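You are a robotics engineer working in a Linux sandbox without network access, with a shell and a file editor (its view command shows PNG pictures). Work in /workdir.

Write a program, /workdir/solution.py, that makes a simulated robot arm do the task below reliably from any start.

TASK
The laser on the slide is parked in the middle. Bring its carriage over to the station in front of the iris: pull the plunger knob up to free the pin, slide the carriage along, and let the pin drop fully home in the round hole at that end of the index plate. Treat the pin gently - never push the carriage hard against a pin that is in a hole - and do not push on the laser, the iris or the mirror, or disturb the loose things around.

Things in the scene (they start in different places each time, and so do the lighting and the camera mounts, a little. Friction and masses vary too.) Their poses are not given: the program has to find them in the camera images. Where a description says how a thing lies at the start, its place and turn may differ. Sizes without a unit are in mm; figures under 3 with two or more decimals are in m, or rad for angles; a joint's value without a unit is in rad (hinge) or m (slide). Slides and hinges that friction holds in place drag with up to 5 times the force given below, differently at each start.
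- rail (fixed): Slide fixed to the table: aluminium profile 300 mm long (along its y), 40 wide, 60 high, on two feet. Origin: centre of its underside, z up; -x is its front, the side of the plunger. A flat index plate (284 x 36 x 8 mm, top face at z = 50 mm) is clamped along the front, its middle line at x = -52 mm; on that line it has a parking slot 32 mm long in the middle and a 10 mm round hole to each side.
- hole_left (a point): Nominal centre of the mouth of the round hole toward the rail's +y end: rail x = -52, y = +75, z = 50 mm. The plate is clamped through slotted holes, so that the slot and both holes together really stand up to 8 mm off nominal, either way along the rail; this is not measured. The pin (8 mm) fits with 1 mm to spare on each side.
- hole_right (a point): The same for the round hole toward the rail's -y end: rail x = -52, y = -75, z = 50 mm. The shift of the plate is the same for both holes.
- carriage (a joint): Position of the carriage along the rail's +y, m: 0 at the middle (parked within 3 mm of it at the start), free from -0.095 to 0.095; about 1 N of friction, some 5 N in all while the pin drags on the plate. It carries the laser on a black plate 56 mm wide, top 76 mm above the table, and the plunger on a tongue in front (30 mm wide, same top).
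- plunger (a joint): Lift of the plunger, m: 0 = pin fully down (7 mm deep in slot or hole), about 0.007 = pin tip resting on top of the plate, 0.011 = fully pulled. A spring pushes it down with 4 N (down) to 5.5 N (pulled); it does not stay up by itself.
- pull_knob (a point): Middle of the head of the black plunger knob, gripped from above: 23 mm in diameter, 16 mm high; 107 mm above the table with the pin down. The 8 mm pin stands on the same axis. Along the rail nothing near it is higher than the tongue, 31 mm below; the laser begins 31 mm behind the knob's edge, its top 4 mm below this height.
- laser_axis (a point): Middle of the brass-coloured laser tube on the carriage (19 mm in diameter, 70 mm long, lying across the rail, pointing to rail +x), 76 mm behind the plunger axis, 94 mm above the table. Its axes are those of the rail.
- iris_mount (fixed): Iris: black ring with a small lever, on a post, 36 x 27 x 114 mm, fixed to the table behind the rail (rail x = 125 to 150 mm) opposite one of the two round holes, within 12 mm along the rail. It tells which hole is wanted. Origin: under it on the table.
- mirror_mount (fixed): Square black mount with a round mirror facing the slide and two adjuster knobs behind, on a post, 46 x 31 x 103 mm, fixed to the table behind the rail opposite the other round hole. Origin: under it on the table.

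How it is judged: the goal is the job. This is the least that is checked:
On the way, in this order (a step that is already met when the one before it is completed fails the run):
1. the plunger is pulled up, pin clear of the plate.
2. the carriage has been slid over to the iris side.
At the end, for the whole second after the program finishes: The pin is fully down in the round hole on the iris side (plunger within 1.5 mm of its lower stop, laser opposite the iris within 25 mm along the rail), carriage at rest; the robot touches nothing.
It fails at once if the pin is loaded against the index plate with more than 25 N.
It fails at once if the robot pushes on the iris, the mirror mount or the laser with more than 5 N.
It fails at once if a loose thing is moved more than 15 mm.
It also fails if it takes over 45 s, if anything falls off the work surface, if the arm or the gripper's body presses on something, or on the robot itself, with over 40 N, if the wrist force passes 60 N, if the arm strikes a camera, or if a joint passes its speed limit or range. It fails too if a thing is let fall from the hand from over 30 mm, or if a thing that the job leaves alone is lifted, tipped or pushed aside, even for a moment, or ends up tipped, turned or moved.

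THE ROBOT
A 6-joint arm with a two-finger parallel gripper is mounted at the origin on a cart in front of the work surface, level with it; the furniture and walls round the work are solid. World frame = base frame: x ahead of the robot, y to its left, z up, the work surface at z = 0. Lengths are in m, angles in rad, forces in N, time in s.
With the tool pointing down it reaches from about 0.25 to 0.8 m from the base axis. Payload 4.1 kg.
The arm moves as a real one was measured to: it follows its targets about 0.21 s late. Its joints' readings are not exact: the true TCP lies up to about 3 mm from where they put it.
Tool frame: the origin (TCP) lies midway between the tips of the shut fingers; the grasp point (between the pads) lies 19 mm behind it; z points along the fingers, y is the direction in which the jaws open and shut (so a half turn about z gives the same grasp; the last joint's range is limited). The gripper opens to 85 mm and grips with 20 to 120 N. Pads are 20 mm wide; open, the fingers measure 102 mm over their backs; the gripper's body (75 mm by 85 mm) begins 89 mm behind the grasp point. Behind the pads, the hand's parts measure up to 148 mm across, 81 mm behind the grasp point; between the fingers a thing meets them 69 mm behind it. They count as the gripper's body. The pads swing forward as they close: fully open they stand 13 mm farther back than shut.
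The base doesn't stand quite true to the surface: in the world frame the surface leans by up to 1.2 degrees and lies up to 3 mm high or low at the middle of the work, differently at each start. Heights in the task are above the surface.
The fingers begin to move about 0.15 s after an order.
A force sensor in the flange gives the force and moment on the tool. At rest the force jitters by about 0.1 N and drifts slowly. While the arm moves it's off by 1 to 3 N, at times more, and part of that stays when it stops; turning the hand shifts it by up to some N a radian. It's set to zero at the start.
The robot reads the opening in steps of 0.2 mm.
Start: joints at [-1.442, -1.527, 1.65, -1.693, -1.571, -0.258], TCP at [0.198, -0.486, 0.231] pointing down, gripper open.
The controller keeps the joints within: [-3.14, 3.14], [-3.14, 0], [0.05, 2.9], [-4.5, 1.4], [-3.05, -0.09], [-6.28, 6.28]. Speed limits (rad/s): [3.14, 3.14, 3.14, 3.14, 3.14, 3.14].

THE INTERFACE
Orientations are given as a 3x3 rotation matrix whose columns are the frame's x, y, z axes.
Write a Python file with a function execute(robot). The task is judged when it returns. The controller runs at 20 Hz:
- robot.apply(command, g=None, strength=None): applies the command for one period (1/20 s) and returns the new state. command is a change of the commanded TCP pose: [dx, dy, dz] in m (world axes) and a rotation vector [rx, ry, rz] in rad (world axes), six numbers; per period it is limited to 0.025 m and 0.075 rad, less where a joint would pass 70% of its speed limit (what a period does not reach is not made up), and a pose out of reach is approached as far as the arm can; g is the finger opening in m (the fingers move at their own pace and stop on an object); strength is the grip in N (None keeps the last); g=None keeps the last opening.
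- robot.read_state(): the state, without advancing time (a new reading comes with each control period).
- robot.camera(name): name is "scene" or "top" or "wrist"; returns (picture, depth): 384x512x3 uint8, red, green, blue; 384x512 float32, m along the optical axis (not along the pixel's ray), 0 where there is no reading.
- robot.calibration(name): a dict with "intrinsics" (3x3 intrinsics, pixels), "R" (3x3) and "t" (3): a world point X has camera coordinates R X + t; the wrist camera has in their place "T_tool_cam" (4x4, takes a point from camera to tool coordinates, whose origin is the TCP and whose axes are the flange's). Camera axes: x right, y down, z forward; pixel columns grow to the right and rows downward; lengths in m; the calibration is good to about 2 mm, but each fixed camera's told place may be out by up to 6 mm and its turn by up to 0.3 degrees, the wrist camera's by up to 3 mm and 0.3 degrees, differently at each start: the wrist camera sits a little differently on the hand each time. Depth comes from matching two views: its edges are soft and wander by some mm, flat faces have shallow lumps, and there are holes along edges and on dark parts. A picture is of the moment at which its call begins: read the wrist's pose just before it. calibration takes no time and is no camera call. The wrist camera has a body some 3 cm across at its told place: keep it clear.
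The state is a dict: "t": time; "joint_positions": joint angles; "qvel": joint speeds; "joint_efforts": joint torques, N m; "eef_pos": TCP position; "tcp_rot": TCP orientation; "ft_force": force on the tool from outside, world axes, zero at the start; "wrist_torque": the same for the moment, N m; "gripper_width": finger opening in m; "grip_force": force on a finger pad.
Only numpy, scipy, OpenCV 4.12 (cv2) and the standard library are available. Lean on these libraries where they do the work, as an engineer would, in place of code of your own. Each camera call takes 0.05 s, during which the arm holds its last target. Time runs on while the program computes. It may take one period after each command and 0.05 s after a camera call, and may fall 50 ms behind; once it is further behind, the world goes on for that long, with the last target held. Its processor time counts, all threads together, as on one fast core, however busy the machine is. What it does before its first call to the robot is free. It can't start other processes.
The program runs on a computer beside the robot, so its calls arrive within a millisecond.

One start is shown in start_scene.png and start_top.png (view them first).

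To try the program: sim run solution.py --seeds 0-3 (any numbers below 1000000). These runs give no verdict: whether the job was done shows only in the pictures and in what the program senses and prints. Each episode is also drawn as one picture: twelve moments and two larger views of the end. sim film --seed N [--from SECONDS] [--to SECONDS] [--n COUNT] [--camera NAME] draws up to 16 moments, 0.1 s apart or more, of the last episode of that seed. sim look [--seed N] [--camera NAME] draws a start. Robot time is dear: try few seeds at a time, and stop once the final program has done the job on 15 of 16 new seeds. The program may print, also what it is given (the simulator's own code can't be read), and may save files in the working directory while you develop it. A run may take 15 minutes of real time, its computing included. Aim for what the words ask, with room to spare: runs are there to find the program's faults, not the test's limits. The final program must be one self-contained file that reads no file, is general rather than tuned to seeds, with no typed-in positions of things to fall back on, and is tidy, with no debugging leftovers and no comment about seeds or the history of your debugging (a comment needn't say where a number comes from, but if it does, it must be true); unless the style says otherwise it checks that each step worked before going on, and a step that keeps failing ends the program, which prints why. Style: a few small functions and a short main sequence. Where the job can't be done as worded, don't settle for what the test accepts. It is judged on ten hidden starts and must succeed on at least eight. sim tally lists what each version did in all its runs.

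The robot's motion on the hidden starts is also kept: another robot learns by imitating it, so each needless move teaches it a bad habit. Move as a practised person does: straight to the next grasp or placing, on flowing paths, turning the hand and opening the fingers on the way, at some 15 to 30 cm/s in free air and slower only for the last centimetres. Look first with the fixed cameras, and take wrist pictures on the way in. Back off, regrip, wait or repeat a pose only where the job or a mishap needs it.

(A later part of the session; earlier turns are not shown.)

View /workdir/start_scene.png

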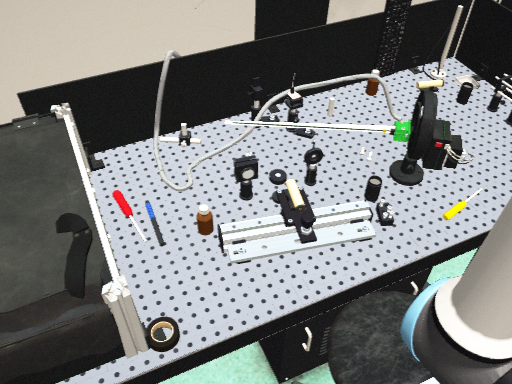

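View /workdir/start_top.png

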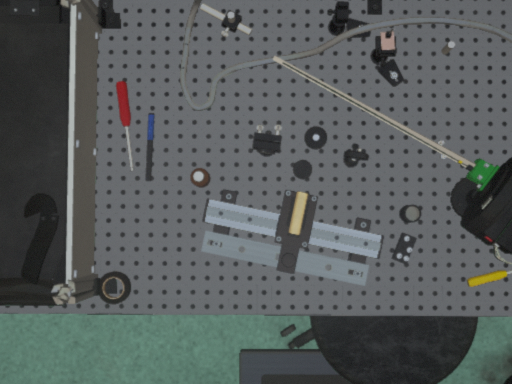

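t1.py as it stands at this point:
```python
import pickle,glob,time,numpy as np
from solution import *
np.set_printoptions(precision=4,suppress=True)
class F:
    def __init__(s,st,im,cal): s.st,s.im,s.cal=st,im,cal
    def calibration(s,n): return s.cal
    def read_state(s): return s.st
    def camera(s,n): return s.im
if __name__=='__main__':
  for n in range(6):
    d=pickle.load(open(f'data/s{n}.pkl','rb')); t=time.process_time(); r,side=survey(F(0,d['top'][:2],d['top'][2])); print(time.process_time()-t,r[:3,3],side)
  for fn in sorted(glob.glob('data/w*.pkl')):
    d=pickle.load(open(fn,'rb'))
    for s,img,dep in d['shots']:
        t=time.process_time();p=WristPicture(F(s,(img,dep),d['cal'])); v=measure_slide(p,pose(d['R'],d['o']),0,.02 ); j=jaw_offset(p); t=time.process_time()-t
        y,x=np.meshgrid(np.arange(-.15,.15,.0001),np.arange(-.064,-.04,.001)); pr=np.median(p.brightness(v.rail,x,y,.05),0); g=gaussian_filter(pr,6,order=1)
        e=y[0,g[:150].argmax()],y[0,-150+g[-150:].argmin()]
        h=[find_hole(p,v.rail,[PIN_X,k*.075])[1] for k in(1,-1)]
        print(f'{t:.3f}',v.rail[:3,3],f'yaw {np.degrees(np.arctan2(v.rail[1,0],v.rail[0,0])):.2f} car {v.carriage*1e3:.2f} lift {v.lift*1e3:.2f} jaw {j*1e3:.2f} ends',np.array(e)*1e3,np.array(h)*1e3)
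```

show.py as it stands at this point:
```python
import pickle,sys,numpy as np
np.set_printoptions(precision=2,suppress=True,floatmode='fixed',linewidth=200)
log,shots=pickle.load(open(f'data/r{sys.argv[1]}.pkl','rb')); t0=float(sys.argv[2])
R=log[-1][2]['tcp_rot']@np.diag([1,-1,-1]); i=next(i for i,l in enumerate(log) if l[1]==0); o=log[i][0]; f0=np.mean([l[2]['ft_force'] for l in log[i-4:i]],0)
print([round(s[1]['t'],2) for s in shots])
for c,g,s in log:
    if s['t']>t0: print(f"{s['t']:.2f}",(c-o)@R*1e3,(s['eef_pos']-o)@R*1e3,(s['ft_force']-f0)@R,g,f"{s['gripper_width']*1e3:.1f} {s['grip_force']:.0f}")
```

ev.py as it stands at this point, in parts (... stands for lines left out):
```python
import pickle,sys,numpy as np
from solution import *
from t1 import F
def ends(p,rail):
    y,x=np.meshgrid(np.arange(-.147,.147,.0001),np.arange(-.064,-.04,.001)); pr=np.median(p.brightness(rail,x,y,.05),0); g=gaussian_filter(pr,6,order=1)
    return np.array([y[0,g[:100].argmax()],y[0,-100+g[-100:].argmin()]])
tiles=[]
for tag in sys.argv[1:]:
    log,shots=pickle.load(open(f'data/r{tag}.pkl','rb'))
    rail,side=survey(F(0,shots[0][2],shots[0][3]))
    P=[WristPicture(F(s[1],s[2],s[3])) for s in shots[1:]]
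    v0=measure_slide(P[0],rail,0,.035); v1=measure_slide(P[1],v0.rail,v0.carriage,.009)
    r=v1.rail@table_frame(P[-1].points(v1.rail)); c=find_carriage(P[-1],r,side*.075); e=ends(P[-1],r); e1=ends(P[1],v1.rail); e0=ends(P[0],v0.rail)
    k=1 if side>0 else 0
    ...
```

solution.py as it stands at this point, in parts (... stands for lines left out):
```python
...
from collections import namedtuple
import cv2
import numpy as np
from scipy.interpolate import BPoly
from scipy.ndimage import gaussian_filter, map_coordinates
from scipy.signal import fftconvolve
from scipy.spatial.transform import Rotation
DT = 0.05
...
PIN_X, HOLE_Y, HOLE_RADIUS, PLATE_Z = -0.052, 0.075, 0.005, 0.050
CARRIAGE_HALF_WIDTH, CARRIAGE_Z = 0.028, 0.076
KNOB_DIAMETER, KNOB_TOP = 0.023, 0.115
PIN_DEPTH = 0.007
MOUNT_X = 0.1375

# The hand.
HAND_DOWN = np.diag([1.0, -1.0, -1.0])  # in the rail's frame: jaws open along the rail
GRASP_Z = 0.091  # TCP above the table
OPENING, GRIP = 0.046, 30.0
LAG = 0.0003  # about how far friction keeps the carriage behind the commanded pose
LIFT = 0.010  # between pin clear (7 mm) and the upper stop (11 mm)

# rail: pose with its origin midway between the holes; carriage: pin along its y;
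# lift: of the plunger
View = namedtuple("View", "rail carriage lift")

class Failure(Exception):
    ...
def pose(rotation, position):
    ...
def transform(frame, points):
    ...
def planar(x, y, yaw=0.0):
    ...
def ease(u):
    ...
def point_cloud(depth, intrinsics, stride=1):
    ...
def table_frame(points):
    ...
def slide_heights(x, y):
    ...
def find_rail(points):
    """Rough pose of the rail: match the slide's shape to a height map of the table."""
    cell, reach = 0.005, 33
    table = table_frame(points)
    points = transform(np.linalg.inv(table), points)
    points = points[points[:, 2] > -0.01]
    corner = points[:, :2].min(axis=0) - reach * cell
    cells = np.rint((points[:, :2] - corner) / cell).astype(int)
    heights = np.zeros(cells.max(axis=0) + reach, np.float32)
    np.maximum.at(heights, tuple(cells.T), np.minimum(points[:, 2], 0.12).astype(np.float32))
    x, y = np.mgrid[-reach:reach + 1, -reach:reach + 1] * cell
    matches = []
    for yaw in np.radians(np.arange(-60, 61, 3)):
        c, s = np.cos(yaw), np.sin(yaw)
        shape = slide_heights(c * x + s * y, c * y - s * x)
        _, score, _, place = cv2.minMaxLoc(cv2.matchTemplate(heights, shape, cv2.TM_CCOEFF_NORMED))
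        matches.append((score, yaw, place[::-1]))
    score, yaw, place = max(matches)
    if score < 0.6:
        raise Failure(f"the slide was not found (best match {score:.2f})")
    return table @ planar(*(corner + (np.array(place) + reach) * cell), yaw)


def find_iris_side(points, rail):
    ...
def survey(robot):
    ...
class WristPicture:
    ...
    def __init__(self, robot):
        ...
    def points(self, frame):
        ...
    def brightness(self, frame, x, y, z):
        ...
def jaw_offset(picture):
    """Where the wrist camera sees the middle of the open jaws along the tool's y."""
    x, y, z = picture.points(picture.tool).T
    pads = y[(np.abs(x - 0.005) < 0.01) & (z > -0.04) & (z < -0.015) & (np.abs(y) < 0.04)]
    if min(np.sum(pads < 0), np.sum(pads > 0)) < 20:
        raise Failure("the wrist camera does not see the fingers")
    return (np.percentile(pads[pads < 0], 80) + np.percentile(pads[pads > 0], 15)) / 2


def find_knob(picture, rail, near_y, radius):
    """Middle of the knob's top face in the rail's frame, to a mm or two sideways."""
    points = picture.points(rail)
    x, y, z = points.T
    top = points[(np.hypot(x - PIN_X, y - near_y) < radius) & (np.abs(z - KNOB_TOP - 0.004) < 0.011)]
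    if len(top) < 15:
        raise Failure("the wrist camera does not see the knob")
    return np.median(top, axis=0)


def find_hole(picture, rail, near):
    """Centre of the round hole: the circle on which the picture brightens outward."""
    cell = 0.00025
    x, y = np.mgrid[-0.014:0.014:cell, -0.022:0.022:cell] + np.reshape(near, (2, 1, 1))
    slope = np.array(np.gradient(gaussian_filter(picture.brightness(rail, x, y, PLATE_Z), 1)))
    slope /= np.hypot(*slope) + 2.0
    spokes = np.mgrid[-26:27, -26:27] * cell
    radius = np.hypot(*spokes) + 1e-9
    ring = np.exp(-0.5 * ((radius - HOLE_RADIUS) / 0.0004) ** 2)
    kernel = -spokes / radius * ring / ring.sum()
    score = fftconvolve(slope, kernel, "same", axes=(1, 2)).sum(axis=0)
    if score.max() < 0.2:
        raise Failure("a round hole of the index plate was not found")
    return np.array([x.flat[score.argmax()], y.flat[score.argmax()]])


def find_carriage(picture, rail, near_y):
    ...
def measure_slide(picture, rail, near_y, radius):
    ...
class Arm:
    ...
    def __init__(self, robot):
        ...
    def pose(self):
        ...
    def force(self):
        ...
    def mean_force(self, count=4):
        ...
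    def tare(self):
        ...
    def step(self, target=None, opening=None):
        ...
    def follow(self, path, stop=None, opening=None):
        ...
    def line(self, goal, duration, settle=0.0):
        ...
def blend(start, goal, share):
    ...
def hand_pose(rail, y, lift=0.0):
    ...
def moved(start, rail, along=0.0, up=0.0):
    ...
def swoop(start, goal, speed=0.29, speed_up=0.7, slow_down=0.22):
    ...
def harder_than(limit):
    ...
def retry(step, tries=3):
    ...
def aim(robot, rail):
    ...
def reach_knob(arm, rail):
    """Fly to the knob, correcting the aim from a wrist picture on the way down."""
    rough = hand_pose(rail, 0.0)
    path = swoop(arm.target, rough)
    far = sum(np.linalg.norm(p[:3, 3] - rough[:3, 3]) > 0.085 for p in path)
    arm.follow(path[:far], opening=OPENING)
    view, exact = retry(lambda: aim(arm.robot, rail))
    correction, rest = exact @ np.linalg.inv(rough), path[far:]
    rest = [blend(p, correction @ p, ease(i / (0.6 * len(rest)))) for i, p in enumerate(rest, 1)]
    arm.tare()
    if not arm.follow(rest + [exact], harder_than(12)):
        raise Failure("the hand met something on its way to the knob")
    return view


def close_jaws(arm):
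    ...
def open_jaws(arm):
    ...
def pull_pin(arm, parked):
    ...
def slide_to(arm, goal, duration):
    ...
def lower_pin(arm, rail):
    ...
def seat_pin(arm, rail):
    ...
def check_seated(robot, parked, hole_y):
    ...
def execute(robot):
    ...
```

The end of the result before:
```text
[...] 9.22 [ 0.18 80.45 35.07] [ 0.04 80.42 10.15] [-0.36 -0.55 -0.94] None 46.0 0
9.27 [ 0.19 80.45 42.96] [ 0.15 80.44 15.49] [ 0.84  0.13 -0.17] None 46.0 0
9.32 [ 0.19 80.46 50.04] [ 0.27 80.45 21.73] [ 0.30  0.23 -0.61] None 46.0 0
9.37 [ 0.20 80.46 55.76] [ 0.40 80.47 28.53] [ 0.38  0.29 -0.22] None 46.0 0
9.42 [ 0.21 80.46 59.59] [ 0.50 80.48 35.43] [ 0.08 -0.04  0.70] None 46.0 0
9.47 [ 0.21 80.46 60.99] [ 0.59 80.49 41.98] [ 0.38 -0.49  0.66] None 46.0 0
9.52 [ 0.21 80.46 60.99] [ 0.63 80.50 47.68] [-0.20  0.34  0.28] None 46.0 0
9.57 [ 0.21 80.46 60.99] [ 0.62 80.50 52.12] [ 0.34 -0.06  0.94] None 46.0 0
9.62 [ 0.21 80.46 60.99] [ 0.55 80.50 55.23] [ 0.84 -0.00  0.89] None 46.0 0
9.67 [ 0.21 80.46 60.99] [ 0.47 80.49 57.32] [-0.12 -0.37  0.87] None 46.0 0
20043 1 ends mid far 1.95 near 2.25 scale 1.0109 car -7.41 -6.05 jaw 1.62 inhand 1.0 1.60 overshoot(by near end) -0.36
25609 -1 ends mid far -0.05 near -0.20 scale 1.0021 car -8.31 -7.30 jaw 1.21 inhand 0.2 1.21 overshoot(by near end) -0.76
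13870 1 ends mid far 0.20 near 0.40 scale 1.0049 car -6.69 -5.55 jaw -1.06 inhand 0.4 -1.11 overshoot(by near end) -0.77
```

```bash
cd /workdir; sed -i 's/^LAG = 0.0003/LAG = 0.0004/; s/rough\[:3, 3\]) > 0.085/rough[:3, 3]) > 0.075/' solution.py
cat > ev.py <<'E'
import pickle,sys,numpy as np,cv2
from solution import *
from t1 import F
tiles=[]
for tag in sys.argv[1:]:
    log,shots=pickle.load(open(f'data/r{tag}.pkl','rb'))
    rail,side=survey(F(0,shots[0][2],shots[0][3]))
    cal=shots[0][3];pts=transform(np.linalg.inv(rail)@np.linalg.inv(pose(cal['R'],cal['t'])),point_cloud(shots[0][2][1],cal['intrinsics']));x,y,z=pts.T
    hd=(abs(x-MOUNT_X)<.04)&(z>.07)&(z<.125); bulk=[int(np.sum(hd&(abs(y-s*.075)<.045))) for s in(side,-side)]
    P=[WristPicture(F(s[1],s[2],s[3])) for s in shots[1:]]
    v0=measure_slide(P[0],rail,0,.035); v1=measure_slide(P[1],v0.rail,v0.carriage,.009)
    sc=(find_hole(P[1],v1.rail,[PIN_X,.075])[1]-find_hole(P[1],v1.rail,[PIN_X,-.075])[1])/.15
    r=v1.rail@table_frame(P[-1].points(v1.rail)); c=find_carriage(P[-1],r,side*.075); h=find_hole(P[-1],r,[PIN_X,-side*.075])[1]
    inhand=(np.linalg.inv(P[1].tool)@v1.rail@[PIN_X,v1.carriage,.107,1])
    i=next(i for i,l in enumerate(log) if l[1]==0); f0=np.mean([l[2]['ft_force'] for l in log[i-4:i]],0); f=np.array([l[2]['ft_force']-f0 for l in log[i:]])@v1.rail[:3,:3]
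    rough=(np.linalg.inv(rail)@v1.rail@[PIN_X,v1.carriage,.107,1])[:3]-[PIN_X,0,.107]
    print(tag,side,bulk,'rough err',(rough*1e3).round(1),f'scale {sc:.4f} car {v0.carriage*1e3:.1f} {v1.carriage*1e3:.1f} inhand {inhand[0]*1e3:.1f} {(inhand[1]-jaw_offset(P[0]))*1e3:.1f} overshoot {abs(c-h)/sc*1e3-150:.2f} Fmax',abs(f).max(0).round(1))
    tiles.append(cv2.resize(shots[-1][2][0][...,::-1],None,fx=1,fy=1))
while len(tiles)%4: tiles.append(tiles[0]*0)
cv2.imwrite('a.png',np.vstack([np.hstack(tiles[i:i+4]) for i in range(0,len(tiles),4)]))
E
cat solution.py harness.txt > dev.py; sim run dev.py --seeds 3-10 | tee out.txt | grep -v drawn; python3 ev.py $(awk '/tag/{print $2}' out.txt)
```

View /workdir/a.png

```text
seed 3: ran (9.43 s, 0.28 s of it while the program computed)
  peaks (forces smoothed over 0.04 s; joint_speed as a share of its limit): {'wrist_N': 9.53, 'joint_speed': 0.25}
  printed:
    parked 0.0023027222834554606 -3.5797660117159458e-06 pulled 0.0037233046258963107 0.00901292651004651 [ 0.00053938 -0.00116685 -0.00031011]
    end 0.0002456525790119485 -0.0016999999999999932
    The pin is home in the hole on the iris side.
    tag 15130
seed 4: ran (9.82 s, 0.52 s of it while the program computed)
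  peaks (forces smoothed over 0.04 s; joint_speed as a share of its limit): {'wrist_N': 9.09, 'joint_speed': 0.26}
  printed:
    parked -0.001719953783939826 0.000957082000436163 pulled -0.0010739553764415877 0.008364124794744021 [ 0.0008844  -0.00096592  0.00014168]
    end -9.067873197399212e-05 -0.0011999999999999927
    The pin is home in the hole on the iris side.
    tag 20195
seed 5: ran (9.55 s, 0.2 s of it while the program computed)
  peaks (forces smoothed over 0.04 s; joint_speed as a share of its limit): {'wrist_N': 9.52, 'joint_speed': 0.27}
  printed:
    parked -0.005945544359679707 0.00045785390067638876 pulled -0.005475000000000008 0.008759051497495146 [ 6.40637853e-04 -5.53009111e-04  4.48122347e-06]
    end -0.0001281189820369899 -0.0003000000000000086
    The pin is home in the hole on the iris side.
    tag 17381
seed 6: ran (9.59 s, 0.39 s of it while the program computed)
  peaks (forces smoothed over 0.04 s; joint_speed as a share of its limit): {'wrist_N': 8.14, 'joint_speed': 0.23}
  printed:
    parked -0.0013446773542378637 0.00043392197657653175 pulled -0.00037395257421626166 0.008683446749882556 [ 0.00079436 -0.00077713 -0.00010416]
    end 7.151423999940398e-05 -0.0003000000000000086
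    The pin is home in the hole on the iris side.
    tag 86300
seed 7: ran (9.76 s, 0.36 s of it while the program computed)
  peaks (forces smoothed over 0.04 s; joint_speed as a share of its limit): {'wrist_N': 8.88, 'joint_speed': 0.27}
  printed:
    parked 0.0003199354702667079 0.0008415187925720907 pulled 0.0011999999999999997 0.008666895476616351 [ 0.00105925 -0.00048447  0.00023122]
    end -0.00015971901783420894 -0.00019999999999999185
    The pin is home in the hole on the iris side.
    tag 90123
seed 8: ran (9.36 s, 0.16 s of it while the program computed)
  peaks (forces smoothed over 0.04 s; joint_speed as a share of its limit): {'wrist_N': 8.4, 'joint_speed': 0.25}
  printed:
    parked -0.005501812037901156 0.00056964904448005 pulled -0.0040000000000000036 0.008812720579818814 [-1.47239959e-05 -1.06287574e-03  1.30859207e-04]
    end 0.0001838310156618006 -0.0006000000000000033
    The pin is home in the hole on the iris side.
    tag 10832
seed 9: ran (9.43 s, 0.23 s of it while the program computed)
  peaks (forces smoothed over 0.04 s; joint_speed as a share of its limit): {'wrist_N': 7.67, 'joint_speed': 0.24}
  printed:
    parked 0.0059022062477111364 0.00025448471234391923 pulled 0.007175617793584582 0.008979552515755523 [-2.55224795e-04 -1.23332308e-03 -4.93507035e-05]
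    end 0.00023381229442182017 -0.0013999999999999985
    The pin is home in the hole on the iris side.
    tag 19132
seed 10: ran (9.42 s, 0.23 s of it while the program computed)
  peaks (forces smoothed over 0.04 s; joint_speed as a share of its limit): {'wrist_N': 7.96, 'joint_speed': 0.25}
  printed:
    parked 0.004045603732619852 0.0005512716066543993 pulled 0.005199999999999989 0.008823888610041936 [ 6.18625307e-04 -1.08190964e-03 -4.52439051e-05]
    end -1.3530441862474873e-05 -0.0015000000000000013
    The pin is home in the hole on the iris side.
    tag 3571
8 run
15130 1 [53, 487] rough err [0.2 4.1 1.1] scale 0.9950 car 2.3 3.7 inhand 0.9 -0.3 overshoot -1.36 Fmax [4.8 7.6 9.6]
20195 1 [95, 404] rough err [ 2.1 -4.5 -0.6] scale 0.9967 car -1.7 -1.1 inhand 1.2 0.3 overshoot -0.15 Fmax [4.4 5.3 8.8]
17381 -1 [78, 457] rough err [ 1.5 -2.7  4.6] scale 0.9933 car -5.9 -5.5 inhand 0.6 0.3 overshoot 0.35 Fmax [5.1 5.9 9.5]
86300 -1 [107, 462] rough err [-0.6 -0.1  3.8] scale 0.9950 car -1.3 -0.4 inhand 1.0 0.1 overshoot 0.00 Fmax [3.8 6.3 7.6]
90123 -1 [93, 494] rough err [-0.  -1.3  4.1] scale 0.9967 car 0.3 1.2 inhand 1.1 -0.1 overshoot 0.35 Fmax [4.3 7.  8.6]
10832 -1 [117, 455] rough err [-4.2  8.1 -1.5] scale 0.9967 car -5.5 -4.0 inhand 0.1 -0.3 overshoot 0.10 Fmax [3.7 6.9 7.9]
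19132 1 [91, 396] rough err [-5.  -5.7 -4.2] scale 0.9950 car 5.9 7.2 inhand 0.0 0.0 overshoot 0.15 Fmax [3.7 4.  7.6]
3571 1 [102, 405] rough err [-1.5  1.3 -4.3] scale 0.9933 car 4.0 5.2 inhand 0.9 -0.1 overshoot -0.50 Fmax [4.2 6.3 8. ]
```

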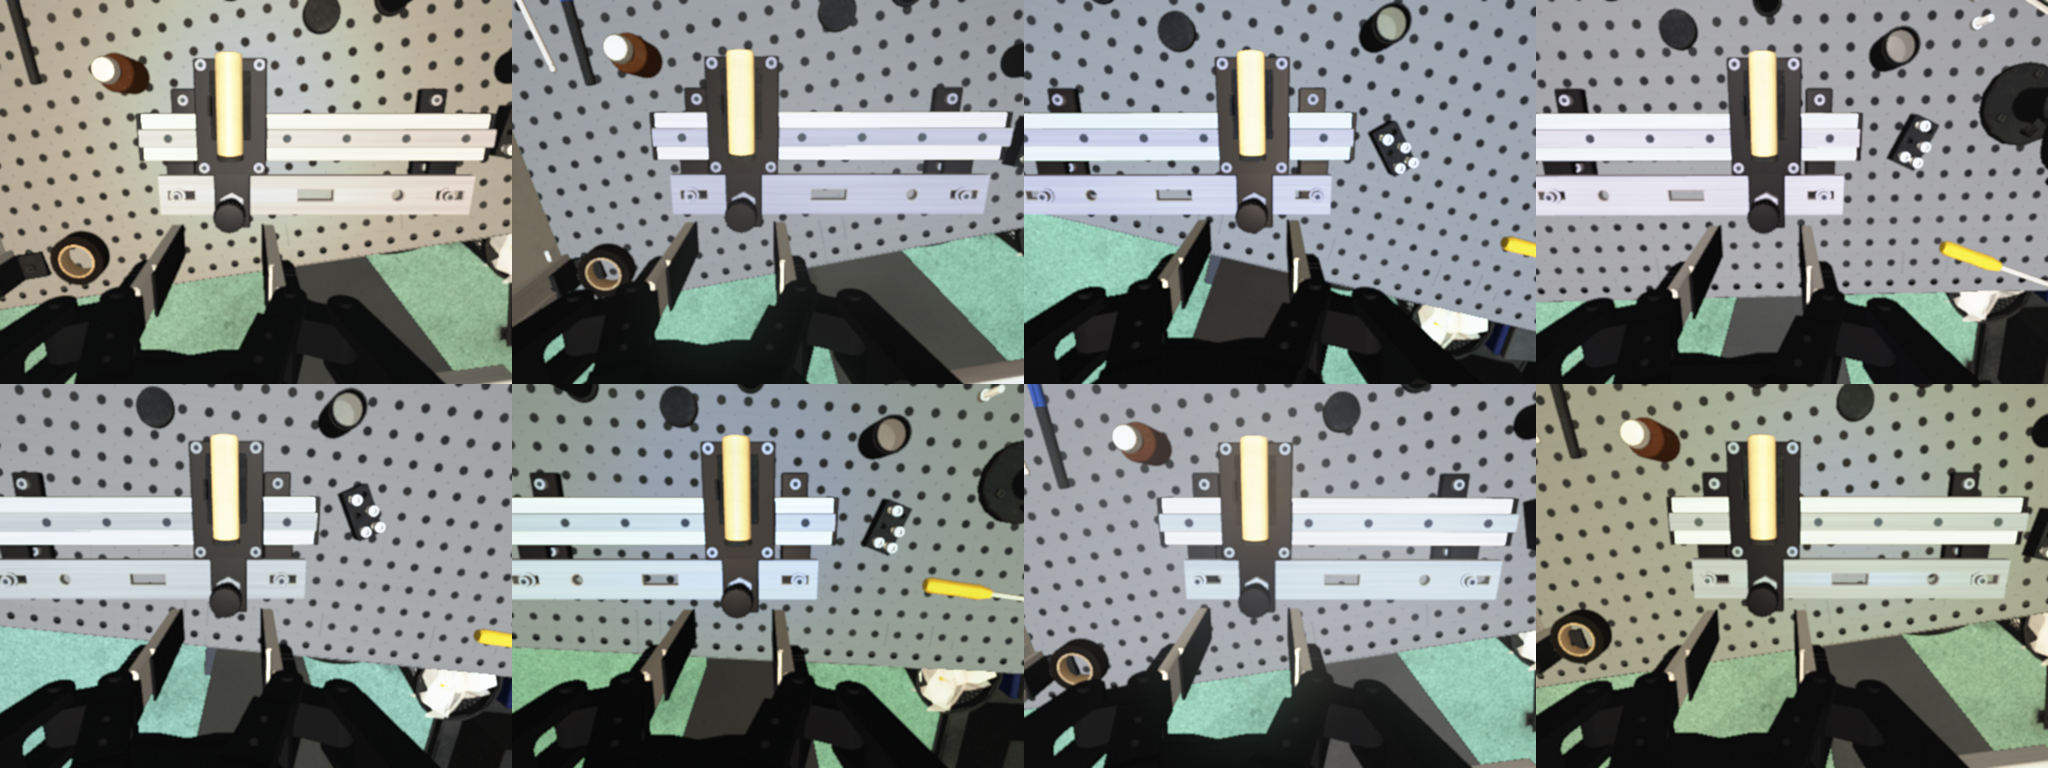

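```bash
cd /workdir; sed -i '/#DBG/d' solution.py
sed -e 's/^    if score.max() < 0.2:/    m=np.hypot(x-x.flat[score.argmax()],y-y.flat[score.argmax()])>.003; print(f"h {score.max():.2f}\/{score[m].max():.2f}",end=" ")\n&/' -e 's/^    if score < 0.6:/    print(f"rail {score:.2f} yaw {np.degrees(yaw):.0f}",end=" ")\n&/' -e 's/^    if len(top) < 15:/    print("k",len(top),end=" ")\n&/' -e 's/^    if min(np.sum(pads/    print("pads",np.sum(pads<0),np.sum(pads>0),end=" ")\n&/' solution.py > sol2.py
cat > t2.py <<'E'
import glob,pickle
from t1 import F
from sol2 import *
for f in glob.glob('data/r*.pkl'):
    log,shots=pickle.load(open(f,'rb'))
    rail,side=survey(F(0,shots[0][2],shots[0][3]))
    P=[WristPicture(F(s[1],s[2],s[3])) for s in shots[1:]]
    v0=measure_slide(P[0],rail,0,.035); jaw_offset(P[0]); v1=measure_slide(P[1],v0.rail,v0.carriage,.009); print()
E
python3 t2.py; python3 show.py 15130 0 | awk 'NR<75 && NR%3==1'; python3 show.py 15130 5.5 | head -45
```

```text
rail 0.80 yaw 12 k 139 h 0.73/0.32 h 0.66/0.28 pads 105 58 k 171 h 0.77/0.33 h 0.80/0.28 
rail 0.78 yaw -3 k 135 h 0.78/0.32 h 0.74/0.28 pads 123 65 k 195 h 0.81/0.28 h 0.81/0.27 
rail 0.80 yaw -9 k 128 h 0.74/0.40 h 0.68/0.26 pads 113 58 k 189 h 0.81/0.43 h 0.84/0.51 
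rail 0.82 yaw -12 k 126 h 0.73/0.31 h 0.68/0.26 pads 133 70 k 186 h 0.77/0.26 h 0.82/0.32 
rail 0.82 yaw 6 k 120 h 0.77/0.37 h 0.73/0.32 pads 111 65 k 155 h 0.79/0.44 h 0.77/0.32 
rail 0.80 yaw -9 k 131 h 0.70/0.38 h 0.70/0.35 pads 121 64 k 177 h 0.75/0.37 h 0.74/0.35 
rail 0.81 yaw 6 k 141 h 0.78/0.29 h 0.70/0.28 pads 115 71 k 194 h 0.83/0.23 h 0.78/0.26 
rail 0.79 yaw 3 k 127 h 0.83/0.34 h 0.72/0.29 pads 107 71 k 178 h 0.82/0.42 h 0.82/0.30 
rail 0.79 yaw 3 k 123 h 0.79/0.39 h 0.75/0.33 pads 98 63 k 190 h 0.82/0.37 h 0.82/0.31 
rail 0.80 yaw -9 k 121 h 0.77/0.43 h 0.71/0.35 pads 134 75 k 196 h 0.81/0.35 h 0.77/0.25 
rail 0.81 yaw 15 k 136 h 0.74/0.32 h 0.76/0.37 pads 131 68 k 191 h 0.79/0.34 h 0.78/0.27 
[0.0, 2.67, 4.62, 8.08]
0.42 [-145.46 -582.57  153.81] [-147.95 -592.44  153.53] [ 1.73 -0.29 -0.31] 0.046 85.4 0
0.57 [-138.99 -556.81  154.41] [-145.81 -583.99  153.69] [ 0.99 -1.23  0.80] 0.046 64.5 0
0.72 [-129.01 -517.16  155.19] [-140.22 -562.65  154.30] [ 1.40 -0.28 -0.23] 0.046 46.2 0
0.88 [-118.40 -474.98  155.79] [-131.19 -528.61  155.25] [ 2.61  0.32 -0.27] 0.046 46.0 0
1.02 [-107.79 -432.79  156.13] [-120.77 -488.65  156.04] [ 0.97  0.60 -0.02] 0.046 46.0 0
1.18 [ -97.18 -390.60  156.13] [-110.08 -447.01  156.44] [ 1.80 -0.26  0.05] 0.046 46.0 0
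1.32 [ -86.56 -348.42  155.72] [ -99.35 -404.97  156.45] [ 1.35 -0.52  0.64] 0.046 46.0 0
1.48 [ -75.95 -306.25  154.79] [ -88.65 -362.85  156.05] [ 2.37 -0.12 -0.15] 0.046 46.0 0
1.62 [ -65.34 -264.09  153.20] [ -77.96 -320.75  155.18] [ 0.25 -0.73  0.63] 0.046 46.0 0
1.77 [ -54.73 -221.98  150.72] [ -67.32 -278.70  153.70] [ 1.37 -0.43  0.50] 0.046 46.0 0
1.93 [ -44.14 -179.96  146.99] [ -56.70 -236.73  151.44] [ 1.34 -1.07 -0.64] 0.046 46.0 0
2.08 [ -33.59 -138.13  141.38] [ -46.13 -194.87  148.01] [-0.79  0.21  0.45] 0.046 46.0 0
2.23 [-23.17 -96.86 132.75] [ -35.61 -153.21  142.96] [ 0.86 -0.39  0.57] 0.046 46.0 0
2.38 [-13.80 -59.85 119.80] [ -25.25 -112.20  135.21] [0.14 0.16 0.93] 0.046 46.0 0
2.52 [ -6.44 -30.94 101.00] [-15.82 -74.40 123.53] [-0.68 -0.43  0.78] 0.046 46.0 0
2.67 [ -1.98 -13.62  76.61] [ -8.21 -43.31 106.46] [ 0.61  0.89 -0.99] 0.046 46.0 0
2.88 [-0.26 -5.95 52.44] [ -2.57 -18.69  80.50] [ 0.35 -0.80  0.02] None 46.0 0
3.02 [ 0.07 -2.17 32.54] [-0.59 -9.46 59.78] [ 0.16 -0.55  0.28] None 46.0 0
3.17 [ 0.01 -0.25 17.37] [ 0.11 -4.16 39.76] [-0.28  0.94 -0.35] None 46.0 0
3.33 [ 0.00 -0.00  6.77] [ 0.17 -1.39 23.34] [ 0.26 -0.49  0.29] None 46.0 0
3.48 [0.00 0.00 1.07] [ 0.08 -0.38 11.29] [0.32 0.35 0.23] None 46.0 0
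3.62 [0.00 0.00 0.00] [ 0.04 -0.10  4.09] [ 0.07 -0.35 -0.27] None 46.0 0
3.77 [0.00 0.00 0.00] [-0.03 -0.02  1.07] [ 0.08 -0.00  0.06] 0.0 46.0 0
3.92 [0.00 0.00 0.00] [-0.01 -0.00  0.26] [0.13 0.26 0.28] 0.0 25.1 0
[0.0, 2.67, 4.62, 8.08]
5.53 [ 0.24 69.22  9.97] [ 0.04 51.39  9.55] [-0.11 -5.56 -5.52] None 20.7 31
5.58 [ 0.25 71.04  9.97] [ 0.04 56.05  9.55] [ 0.20 -5.65 -5.35] None 20.7 31
5.63 [ 0.25 71.68  9.97] [ 0.03 60.15  9.54] [ 0.30 -5.66 -5.23] None 20.7 31
5.68 [ 0.25 71.68  9.97] [ 0.02 63.50  9.53] [ 0.02 -5.21 -4.87] None 20.7 31
5.73 [ 0.25 71.68  9.97] [ 0.02 66.04  9.58] [ 0.34 -5.10 -4.45] None 20.7 31
5.78 [ 0.25 71.68  9.97] [ 0.01 67.80  9.55] [ 0.95 -5.42 -5.26] None 20.7 31
5.83 [ 0.25 71.68  9.53] [ 0.02 68.97  9.55] [ 1.07 -5.33 -5.32] None 20.7 31
5.88 [ 0.25 71.68  9.09] [ 0.02 69.74  9.51] [ 0.43 -4.73 -5.37] None 20.7 31
5.93 [ 0.25 71.68  8.65] [ 0.02 70.23  9.39] [ 0.76 -4.85 -5.20] None 20.7 31
5.98 [ 0.25 71.68  8.21] [ 0.02 70.54  9.16] [ 0.50 -5.05 -4.87] None 20.7 31
6.03 [ 0.25 71.68  7.77] [ 0.02 70.74  8.87] [ 0.54 -5.11 -4.82] None 20.7 31
6.08 [ 0.25 71.68  7.60] [ 0.02 70.86  8.54] [ 0.44 -5.17 -5.19] None 20.7 31
6.13 [ 0.25 71.68  7.42] [ 0.02 70.94  8.18] [ 0.66 -5.02 -4.66] None 20.7 31
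6.18 [ 0.25 71.68  7.25] [ 0.01 70.99  7.86] [ 0.85 -5.07 -4.57] None 20.7 31
6.23 [ 0.25 71.68  7.07] [ 0.02 71.01  7.58] [ 0.38 -5.18 -4.57] None 20.7 31
6.28 [ 0.25 71.68  6.90] [ 0.02 71.03  7.34] [ 0.81 -4.96 -4.59] None 20.7 31
6.33 [ 0.25 71.68  6.72] [ 0.02 71.04  7.12] [ 0.62 -5.11 -4.74] None 20.7 31
6.38 [ 0.25 71.68  6.55] [ 0.03 71.05  6.91] [ 0.80 -4.99 -4.49] None 20.7 31
6.43 [ 0.24 71.68  6.37] [ 0.01 71.05  6.71] [ 0.73 -5.04 -4.43] None 20.7 31
6.48 [ 0.24 71.68  6.20] [ 0.02 71.05  6.53] [ 0.52 -4.99 -4.19] None 20.7 31
6.53 [ 0.24 71.68  6.02] [ 0.03 71.06  6.34] [ 0.35 -4.94 -4.03] None 20.7 31
6.58 [ 0.24 71.68  5.85] [ 0.03 71.06  6.17] [ 0.55 -4.80 -4.17] None 20.7 31
6.63 [ 0.24 71.68  5.67] [ 0.03 71.06  5.99] [ 0.88 -4.46 -4.11] None 20.7 31
6.68 [ 0.24 71.68  5.00] [ 0.03 71.06  5.82] [ 0.34 -4.68 -4.07] None 20.7 31
6.73 [ 0.24 71.68  4.33] [ 0.03 71.07  5.60] [ 0.69 -4.69 -3.96] None 20.7 31
6.78 [ 0.24 71.68  3.66] [ 0.04 71.07  5.30] [ 0.61 -4.96 -3.79] None 20.7 31
6.83 [ 0.24 71.67  2.99] [ 0.04 71.07  4.87] [-0.07 -4.90 -3.71] None 20.7 31
6.88 [ 0.24 71.67  2.32] [ 0.04 71.07  4.36] [ 0.23 -5.02 -3.92] None 20.7 31
6.93 [ 0.24 71.67  1.64] [ 0.04 71.07  3.81] [ 0.38 -4.84 -3.57] None 20.7 31
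6.98 [ 0.24 71.67  0.97] [ 0.04 71.07  3.21] [ 0.20 -4.72 -3.59] None 20.7 31
7.03 [ 0.24 71.67  0.97] [ 0.04 71.07  2.59] [ 0.17 -5.37 -3.61] None 20.7 31
7.08 [ 0.24 71.67  0.97] [ 0.04 71.07  2.00] [ 0.49 -5.19 -3.48] None 20.7 31
7.13 [ 0.24 71.67  0.97] [ 0.04 71.07  1.54] [ 0.57 -5.26 -4.00] None 20.7 31
7.18 [ 0.24 71.67  0.97] [ 0.04 71.07  1.22] [ 0.53 -5.06 -3.77] 0.046 20.7 31
7.23 [ 0.24 71.67  0.97] [ 0.04 71.07  1.01] [ 0.69 -5.36 -3.63] 0.046 20.7 31
7.28 [ 0.24 71.67  0.97] [ 0.05 71.07  0.87] [ 0.68 -5.43 -3.56] 0.046 20.7 31
7.33 [ 0.24 71.67  0.97] [ 0.10 71.34  0.87] [-0.44 -0.53  0.57] 0.046 26.7 0
7.38 [ 0.24 71.67  2.37] [ 0.23 71.61  1.00] [-0.02 -0.26  0.28] None 34.0 0
7.43 [ 0.24 71.68  6.20] [ 0.20 71.64  1.11] [ 0.10 -0.12 -0.11] None 41.6 0
7.48 [ 0.25 71.68 11.93] [ 0.16 71.64  1.68] [ 0.08 -0.35 -0.46] None 45.8 0
7.53 [ 0.25 71.68 19.00] [ 0.11 71.62  3.21] [ 0.91 -0.31 -0.91] None 46.0 0
7.58 [ 0.26 71.68 26.89] [ 0.12 71.61  6.01] [ 0.39 -0.51 -1.10] None 46.0 0
7.63 [ 0.26 71.69 35.05] [ 0.15 71.63 10.14] [ 0.37  0.37 -1.12] None 46.0 0
7.68 [ 0.27 71.69 42.94] [ 0.24 71.66 15.47] [-0.59 -0.40 -0.61] None 46.0 0
```

```bash
cd /workdir; sed -i 's/score.max() < 0.2:/score.max() < 0.4:/' solution.py; sim run solution.py --seeds 1000-1015 --film | tee out.txt; sim tally; sed -n '/--- moving/,$p' solution.py
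```

```text
seed 1000: ran (9.54 s, 0.34 s of it while the program computed)
  peaks (forces smoothed over 0.04 s; joint_speed as a share of its limit): {'wrist_N': 8.55, 'joint_speed': 0.26}
  printed:
    The pin is home in the hole on the iris side.
seed 1001: ran (9.67 s, 0.57 s of it while the program computed)
  peaks (forces smoothed over 0.04 s; joint_speed as a share of its limit): {'wrist_N': 7.85, 'joint_speed': 0.25}
  printed:
    The pin is home in the hole on the iris side.
seed 1002: ran (9.67 s, 0.52 s of it while the program computed)
  peaks (forces smoothed over 0.04 s; joint_speed as a share of its limit): {'wrist_N': 10.23, 'joint_speed': 0.26}
  printed:
    The pin is home in the hole on the iris side.
seed 1003: ran (9.83 s, 0.63 s of it while the program computed)
  peaks (forces smoothed over 0.04 s; joint_speed as a share of its limit): {'wrist_N': 7.58, 'joint_speed': 0.24}
  printed:
    The pin is home in the hole on the iris side.
seed 1004: ran (9.16 s, 0.06 s of it while the program computed)
  peaks (forces smoothed over 0.04 s; joint_speed as a share of its limit): {'wrist_N': 8.53, 'joint_speed': 0.23}
  printed:
    The pin is home in the hole on the iris side.
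seed 1005: ran (9.27 s, 0.07 s of it while the program computed)
  peaks (forces smoothed over 0.04 s; joint_speed as a share of its limit): {'wrist_N': 7.34, 'joint_speed': 0.24}
  printed:
    The pin is home in the hole on the iris side.
seed 1006: ran (9.42 s, 0.07 s of it while the program computed)
  peaks (forces smoothed over 0.04 s; joint_speed as a share of its limit): {'wrist_N': 7.52, 'joint_speed': 0.24}
  printed:
    The pin is home in the hole on the iris side.
seed 1007: ran (9.32 s, 0.12 s of it while the program computed)
  peaks (forces smoothed over 0.04 s; joint_speed as a share of its limit): {'wrist_N': 7.54, 'joint_speed': 0.24}
  printed:
    The pin is home in the hole on the iris side.
seed 1008: ran (9.77 s, 0.62 s of it while the program computed)
  peaks (forces smoothed over 0.04 s; joint_speed as a share of its limit): {'wrist_N': 6.98, 'joint_speed': 0.24}
  printed:
    The pin is home in the hole on the iris side.
seed 1009: ran (9.15 s)
  peaks (forces smoothed over 0.04 s; joint_speed as a share of its limit): {'wrist_N': 8.32, 'joint_speed': 0.24}
  printed:
    The pin is home in the hole on the iris side.
seed 1010: ran (9.41 s, 0.21 s of it while the program computed)
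  peaks (forces smoothed over 0.04 s; joint_speed as a share of its limit): {'wrist_N': 10.25, 'joint_speed': 0.25}
  printed:
    The pin is home in the hole on the iris side.
seed 1011: ran (9.21 s, 0.11 s of it while the program computed)
  peaks (forces smoothed over 0.04 s; joint_speed as a share of its limit): {'wrist_N': 10.19, 'joint_speed': 0.25}
  printed:
    The pin is home in the hole on the iris side.
seed 1012: ran (9.2 s)
  peaks (forces smoothed over 0.04 s; joint_speed as a share of its limit): {'wrist_N': 8.07, 'joint_speed': 0.24}
  printed:
    The pin is home in the hole on the iris side.
seed 1013: ran (9.3 s)
  peaks (forces smoothed over 0.04 s; joint_speed as a share of its limit): {'wrist_N': 9.22, 'joint_speed': 0.27}
  printed:
    The pin is home in the hole on the iris side.
seed 1014: ran (9.3 s)
  peaks (forces smoothed over 0.04 s; joint_speed as a share of its limit): {'wrist_N': 10.58, 'joint_speed': 0.26}
  printed:
    The pin is home in the hole on the iris side.
seed 1015: ran (9.49 s, 0.14 s of it while the program computed)
  peaks (forces smoothed over 0.04 s; joint_speed as a share of its limit): {'wrist_N': 9.24, 'joint_speed': 0.26}
  printed:
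    The pin is home in the hole on the iris side.
seed 1000 drawn, picture: /workdir/pics/film_37_1000.png
seed 1001 drawn, picture: /workdir/pics/film_37_1001.png
seed 1002 drawn, picture: /workdir/pics/film_37_1002.png
seed 1003 drawn, picture: /workdir/pics/film_37_1003.png
seed 1004 drawn, picture: /workdir/pics/film_37_1004.png
seed 1005 drawn, picture: /workdir/pics/film_37_1005.png
seed 1006 drawn, picture: /workdir/pics/film_37_1006.png
seed 1007 drawn, picture: /workdir/pics/film_37_1007.png
seed 1008 drawn, picture: /workdir/pics/film_37_1008.png
seed 1009 drawn, picture: /workdir/pics/film_37_1009.png
seed 1010 drawn, picture: /workdir/pics/film_37_1010.png
seed 1011 drawn, picture: /workdir/pics/film_37_1011.png
seed 1012 drawn, picture: /workdir/pics/film_37_1012.png
seed 1013 drawn, picture: /workdir/pics/film_37_1013.png
seed 1014 drawn, picture: /workdir/pics/film_37_1014.png
seed 1015 drawn, picture: /workdir/pics/film_37_1015.png
16 run
version 1, probe.py: 6 runs, on seeds 0-5; peak wrist force 0 N, highest fall 0 mm, largest shift of a thing to be left alone 0 mm
version 2, probe2.py: 3 runs, on seeds 0-2; peak wrist force 0 N, highest fall 0 mm, largest shift of a thing to be left alone 0 mm
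version 3, dev.py: 2 runs, on seeds 0-1; peak wrist force 10 N, highest fall 0 mm, largest shift of a thing to be left alone 0 mm
version 4, miss.py: 2 runs, on seeds 0,2; peak wrist force 9 N, highest fall 0 mm, largest shift of a thing to be left alone 0 mm
version 5, dev.py: 8 runs, on seeds 3-10; peak wrist force 10 N, highest fall 0 mm, largest shift of a thing to be left alone 0 mm
version 6, solution.py as it stands: 16 runs, on seeds 1000-1015; peak wrist force 11 N, highest fall 0 mm, largest shift of a thing to be left alone 0 mm
# ---------------------------------------------------------------- moving

class Arm:
    """The robot, its commanded TCP pose and its recent force readings."""

    def __init__(self, robot):
        self.robot, self.state = robot, robot.read_state()
        self.target = self.pose
        self.forces, self.zero = [self.state["ft_force"]], np.zeros(3)

    @property
    def pose(self):
        return pose(self.state["tcp_rot"], self.state["eef_pos"])

    @property
    def force(self):
        return self.forces[-1] - self.zero

    def mean_force(self, count=4):
        return np.mean(self.forces[-count:], axis=0) - self.zero

    def tare(self):
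        self.zero = self.zero + self.mean_force()

    def step(self, target=None, opening=None):
        target = self.target if target is None else target
        turn = Rotation.from_matrix(target[:3, :3] @ self.target[:3, :3].T).as_rotvec()
        self.state = self.robot.apply(np.r_[target[:3, 3] - self.target[:3, 3], turn], opening, GRIP)
        self.target = target
        self.forces.append(self.state["ft_force"])

    def follow(self, path, stop=None, opening=None):
        """Run along the poses; halt where the arm is and return False if stop(force)."""
        for target in path:
            self.step(target, opening)
            if stop and stop(self.force):
                self.step(self.pose)
                return False
        return True

    def line(self, goal, duration, settle=0.0):
        """Smooth straight path to the goal, held there while the lagging arm catches up."""
        count = round(duration / DT)
        shares = ease(np.arange(1, count + round(settle / DT) + 1) / count)
        return [blend(self.target, goal, share) for share in shares]


def blend(start, goal, share):
    turn = Rotation.from_matrix(goal[:3, :3] @ start[:3, :3].T).as_rotvec()
    return pose(Rotation.from_rotvec(share * turn).as_matrix() @ start[:3, :3],
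                start[:3, 3] + share * (goal[:3, 3] - start[:3, 3]))


def hand_pose(rail, y, lift=0.0):
    """TCP pose that holds the knob at y along the rail, raised by lift."""
    return rail @ pose(HAND_DOWN, [PIN_X, y, GRASP_Z + lift])


def moved(start, rail, along=0.0, up=0.0):
    return pose(start[:3, :3], start[:3, 3] + rail[:3, :3] @ [0, along, up])


def swoop(start, goal, speed=0.29, speed_up=0.7, slow_down=0.22):
    """One curve that travels high, turns the hand on the way and ends straight down."""
    above = [goal[:3, 3] - height * goal[:3, 2] for height in (0.17, 0.12)]
    u = np.linspace(0, 1, 600)
    curve = BPoly(np.array([start[:3, 3], *above, goal[:3, 3]])[:, None], [0, 1])
    steps = np.linalg.norm(np.diff(curve(u), axis=0), axis=1)
    along = np.cumsum(steps) - steps / 2
    speeds = np.minimum(speed, np.sqrt(2 * np.minimum(speed_up * along, slow_down * (steps.sum() - along))))
    times = np.r_[0, np.cumsum(steps / speeds)]
    ticks = np.arange(DT, times[-1] + DT, DT)
    return [pose(blend(start, goal, ease(t / (0.75 * times[-1])))[:3, :3], curve(np.interp(t, times, u)))
            for t in ticks]


def harder_than(limit):
    return lambda force: np.linalg.norm(force) > limit


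# ---------------------------------------------------------------- the job

def retry(step, tries=3):
    for _ in range(tries - 1):
        try:
            return step()
        except Failure as failure:
            print(f"Trying again: {failure}.")
    return step()


def aim(robot, rail):
    """The View of the parked slide and the TCP pose that centres the jaws on the knob."""
    picture = WristPicture(robot)
    view = measure_slide(picture, rail, 0.0, 0.035)
    return view, hand_pose(view.rail, view.carriage) @ planar(0, -jaw_offset(picture))


def reach_knob(arm, rail):
    """Fly to the knob, correcting the aim from a wrist picture on the way down."""
    rough = hand_pose(rail, 0.0)
    path = swoop(arm.target, rough)
    far = sum(np.linalg.norm(p[:3, 3] - rough[:3, 3]) > 0.075 for p in path)
    arm.follow(path[:far], opening=OPENING)
    view, exact = retry(lambda: aim(arm.robot, rail))
    correction, rest = exact @ np.linalg.inv(rough), path[far:]
    rest = [blend(p, correction @ p, ease(i / (0.6 * len(rest)))) for i, p in enumerate(rest, 1)]
    arm.tare()
    if not arm.follow(rest + [exact], harder_than(12)):
        raise Failure("the hand met something on its way to the knob")
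    return view


def close_jaws(arm):
    arm.tare()
    for _ in range(20):
        arm.step(opening=0.0)
        if arm.state["grip_force"] > GRIP / 2:
            break
    if not 0.7 * KNOB_DIAMETER < arm.state["gripper_width"] < 1.15 * KNOB_DIAMETER:
        raise Failure("the fingers did not close on the knob")


def open_jaws(arm):
    for _ in range(20):
        arm.step(opening=OPENING)
        if arm.state["gripper_width"] > KNOB_DIAMETER + 0.002:
            return
    raise Failure("the fingers do not open")


def pull_pin(arm, parked):
    """Grip and lift the knob. Returns the View with the pin seen to be clear of the plate."""
    grasp = arm.target
    try:
        close_jaws(arm)
        arm.follow(arm.line(moved(grasp, parked.rail, up=LIFT), 0.4, settle=0.25), harder_than(20))
        view = retry(lambda: measure_slide(WristPicture(arm.robot), parked.rail, parked.carriage, 0.009))
        if view.lift - parked.lift < PIN_DEPTH + 0.0005:
            raise Failure("the pin did not come clear of the plate")
        return view
    except Failure:
        open_jaws(arm)
        arm.follow(arm.line(grasp, 0.4, settle=0.2))
        raise


def slide_to(arm, goal, duration):
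    if not arm.follow(arm.line(goal, duration, settle=0.15), harder_than(20)):
        raise Failure("the carriage does not slide freely")


def lower_pin(arm, rail):
    """Let the pin down, creeping past the plate's face. False if it lands on the plate."""
    times, lifts = (0, 0.25, 0.85, 1.2, 1.4), (LIFT, PIN_DEPTH + 0.0008, PIN_DEPTH - 0.0013, 0.001, 0.001)
    path = [moved(arm.target, rail, up=np.interp(t, times, lifts) - LIFT) for t in np.arange(DT, times[-1], DT)]
    hanging = arm.mean_force()[2]
    return arm.follow(path, lambda force: force[2] > hanging + 4.5)


def seat_pin(arm, rail):
    """Lower the pin into the hole; after a miss, lift it and try a little to either side."""
    over_hole = raised = arm.target
    for offset in (0.0, 0.0014, -0.0014, 0.0028, -0.0028):
        if offset:
            print("Trying again: the pin landed on the plate.")
            arm.follow(arm.line(raised, 0.25, settle=0.15))
            raised = moved(over_hole, rail, along=offset)
            slide_to(arm, raised, 0.25)
        if lower_pin(arm, rail):
            return
    raise Failure("the pin does not find the round hole")


def check_seated(robot, parked, hole_y):
    picture = WristPicture(robot)
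    rail = parked.rail @ table_frame(picture.points(parked.rail))
    lift = find_knob(picture, rail, hole_y, 0.015)[2] - KNOB_TOP - parked.lift
    miss = find_carriage(picture, rail, hole_y) - hole_y
    if lift > 0.0015 or abs(miss) > 0.005:
        raise Failure(f"the pin is not home: {lift * 1000:.1f} mm up, {miss * 1000:.1f} mm beside the hole")


def execute(robot):
    try:
        rail, side = retry(lambda: survey(robot))
        arm = Arm(robot)
        parked = reach_knob(arm, rail)
        pulled = retry(lambda: pull_pin(arm, parked))
        travel = side * (HOLE_Y + LAG) - pulled.carriage
        slide_to(arm, moved(arm.target, pulled.rail, along=travel), 0.9)
        seat_pin(arm, pulled.rail)
        open_jaws(arm)
        arm.follow(arm.line(moved(arm.target, pulled.rail, up=0.06), 0.55, settle=0.2))
        retry(lambda: check_seated(robot, parked, side * HOLE_Y))
        print("The pin is home in the hole on the iris side.")
    except Failure as failure:
        print(f"Stopped: {failure}.")
```

```bash
cd /workdir; python3 - <<'E'
import cv2,numpy as np
t=[]
for s in range(1000,1016):
    im=cv2.imread(f'pics/film_37_{s}.png'); c=cv2.resize(im[760:1040,730:1080],None,fx=1.45,fy=1.45,interpolation=cv2.INTER_CUBIC)
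    c=cv2.convertScaleAbs(c,alpha=1.5); cv2.putText(c,str(s),(5,20),0,.7,(0,255,255),2); t.append(c)
cv2.imwrite('a.png',np.vstack([np.hstack(t[i:i+4]) for i in range(0,16,4)]))
E
```

View /workdir/a.png

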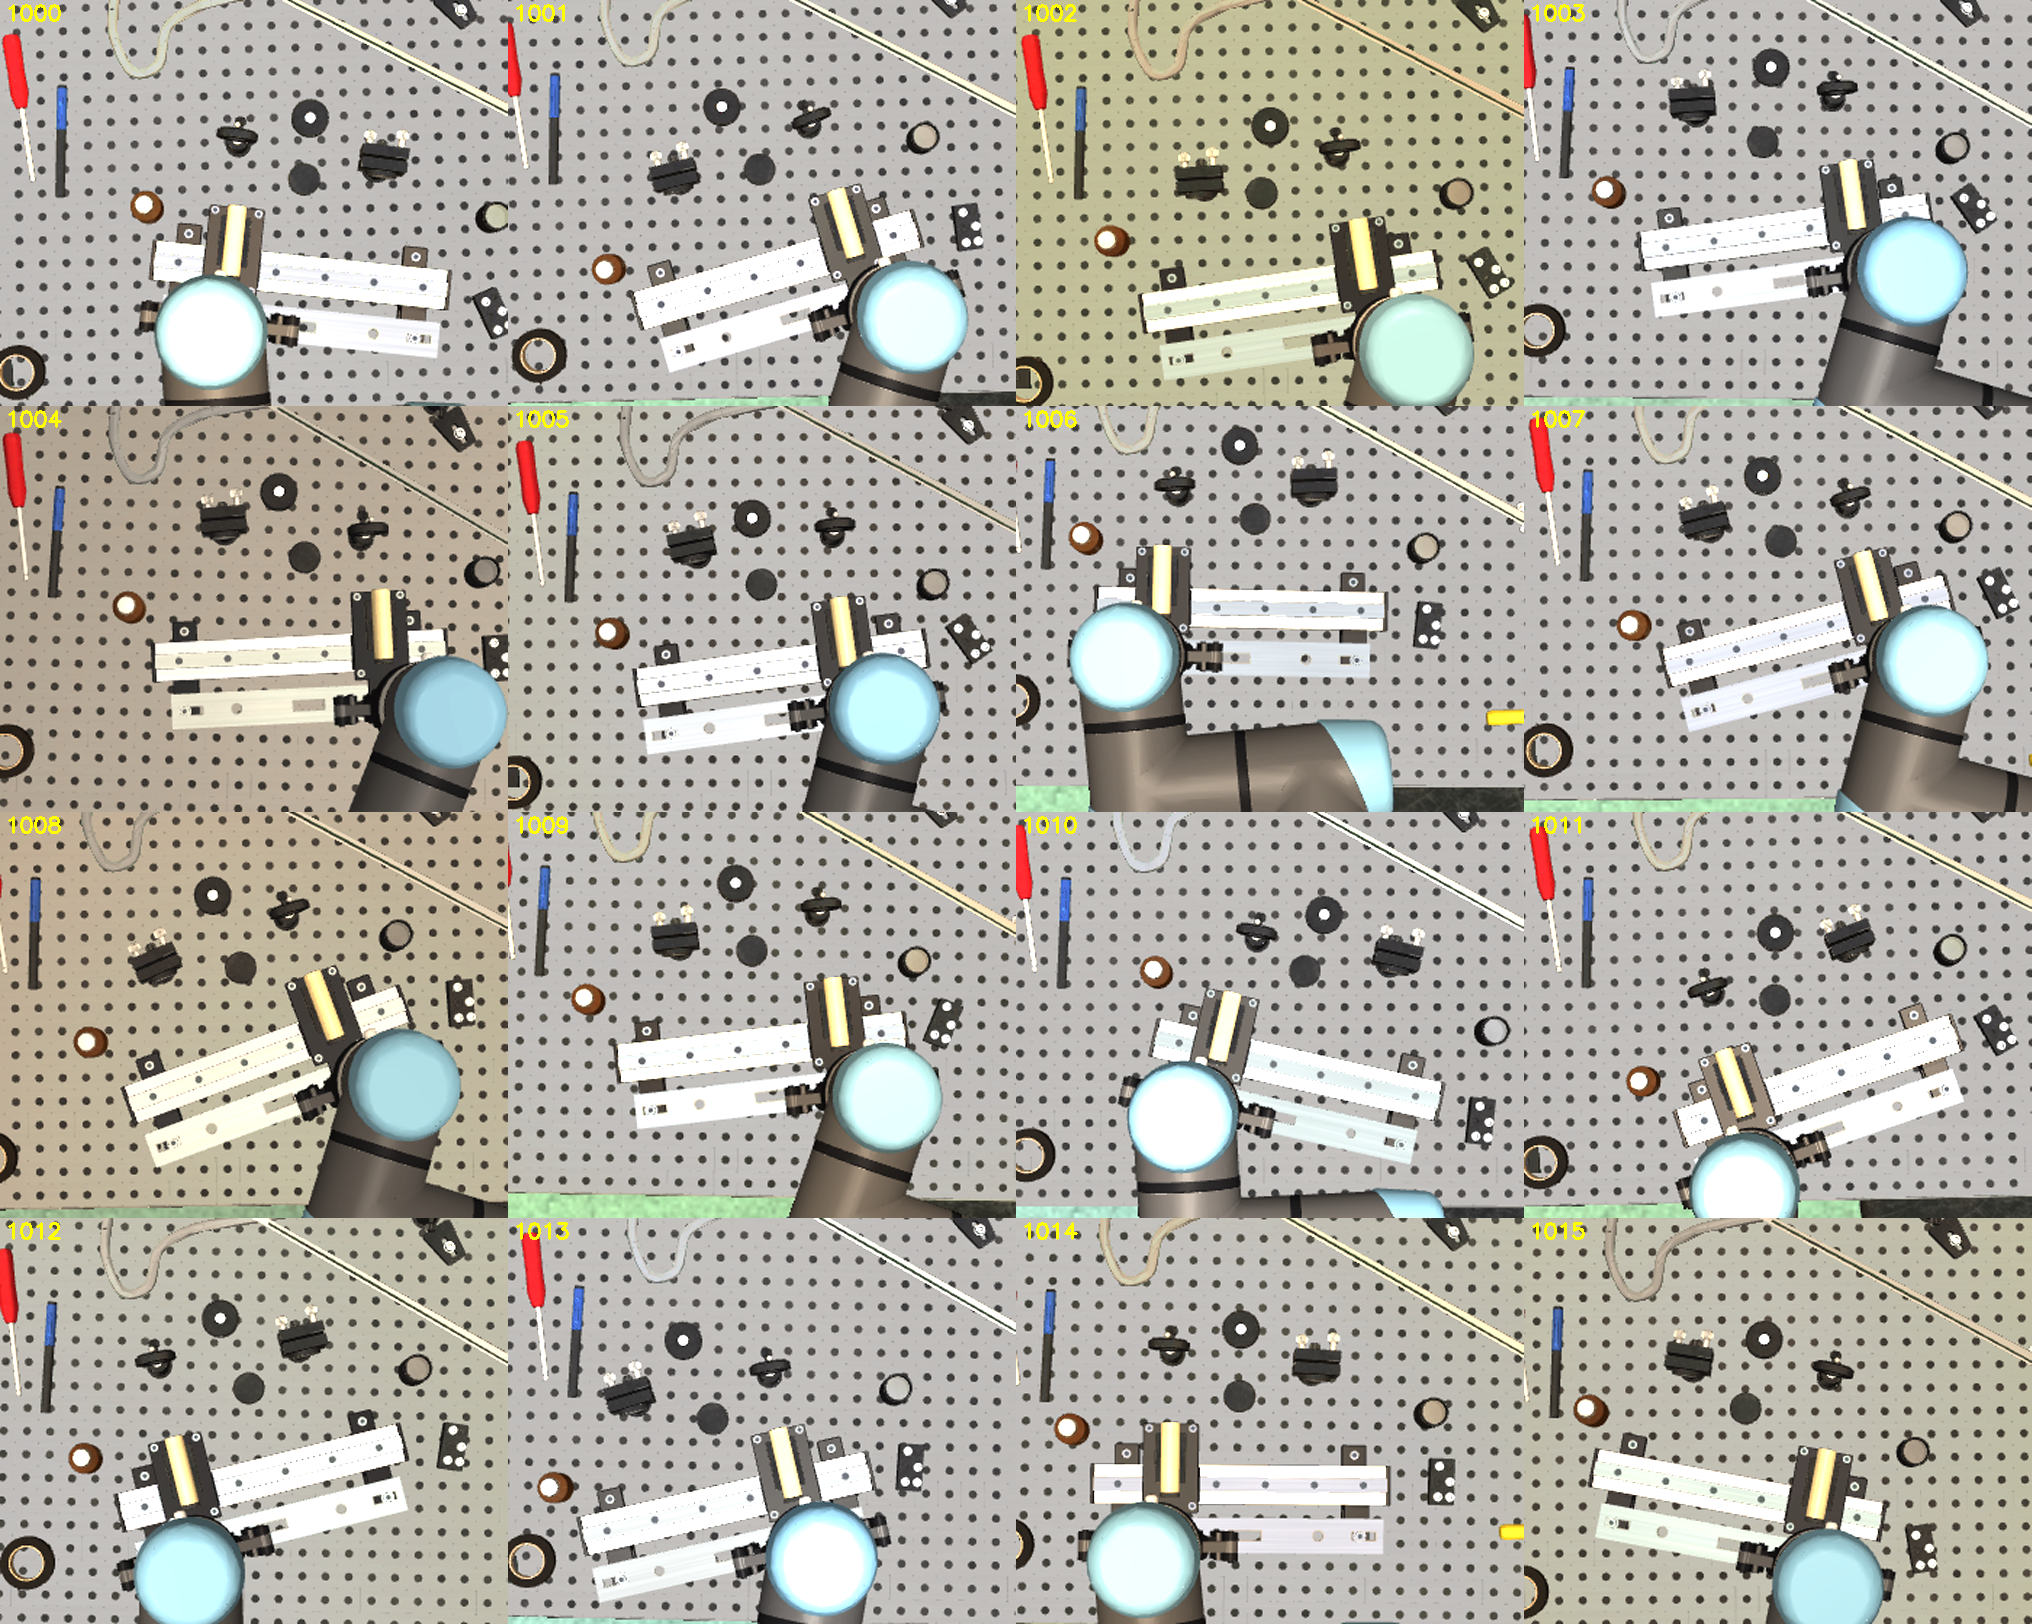

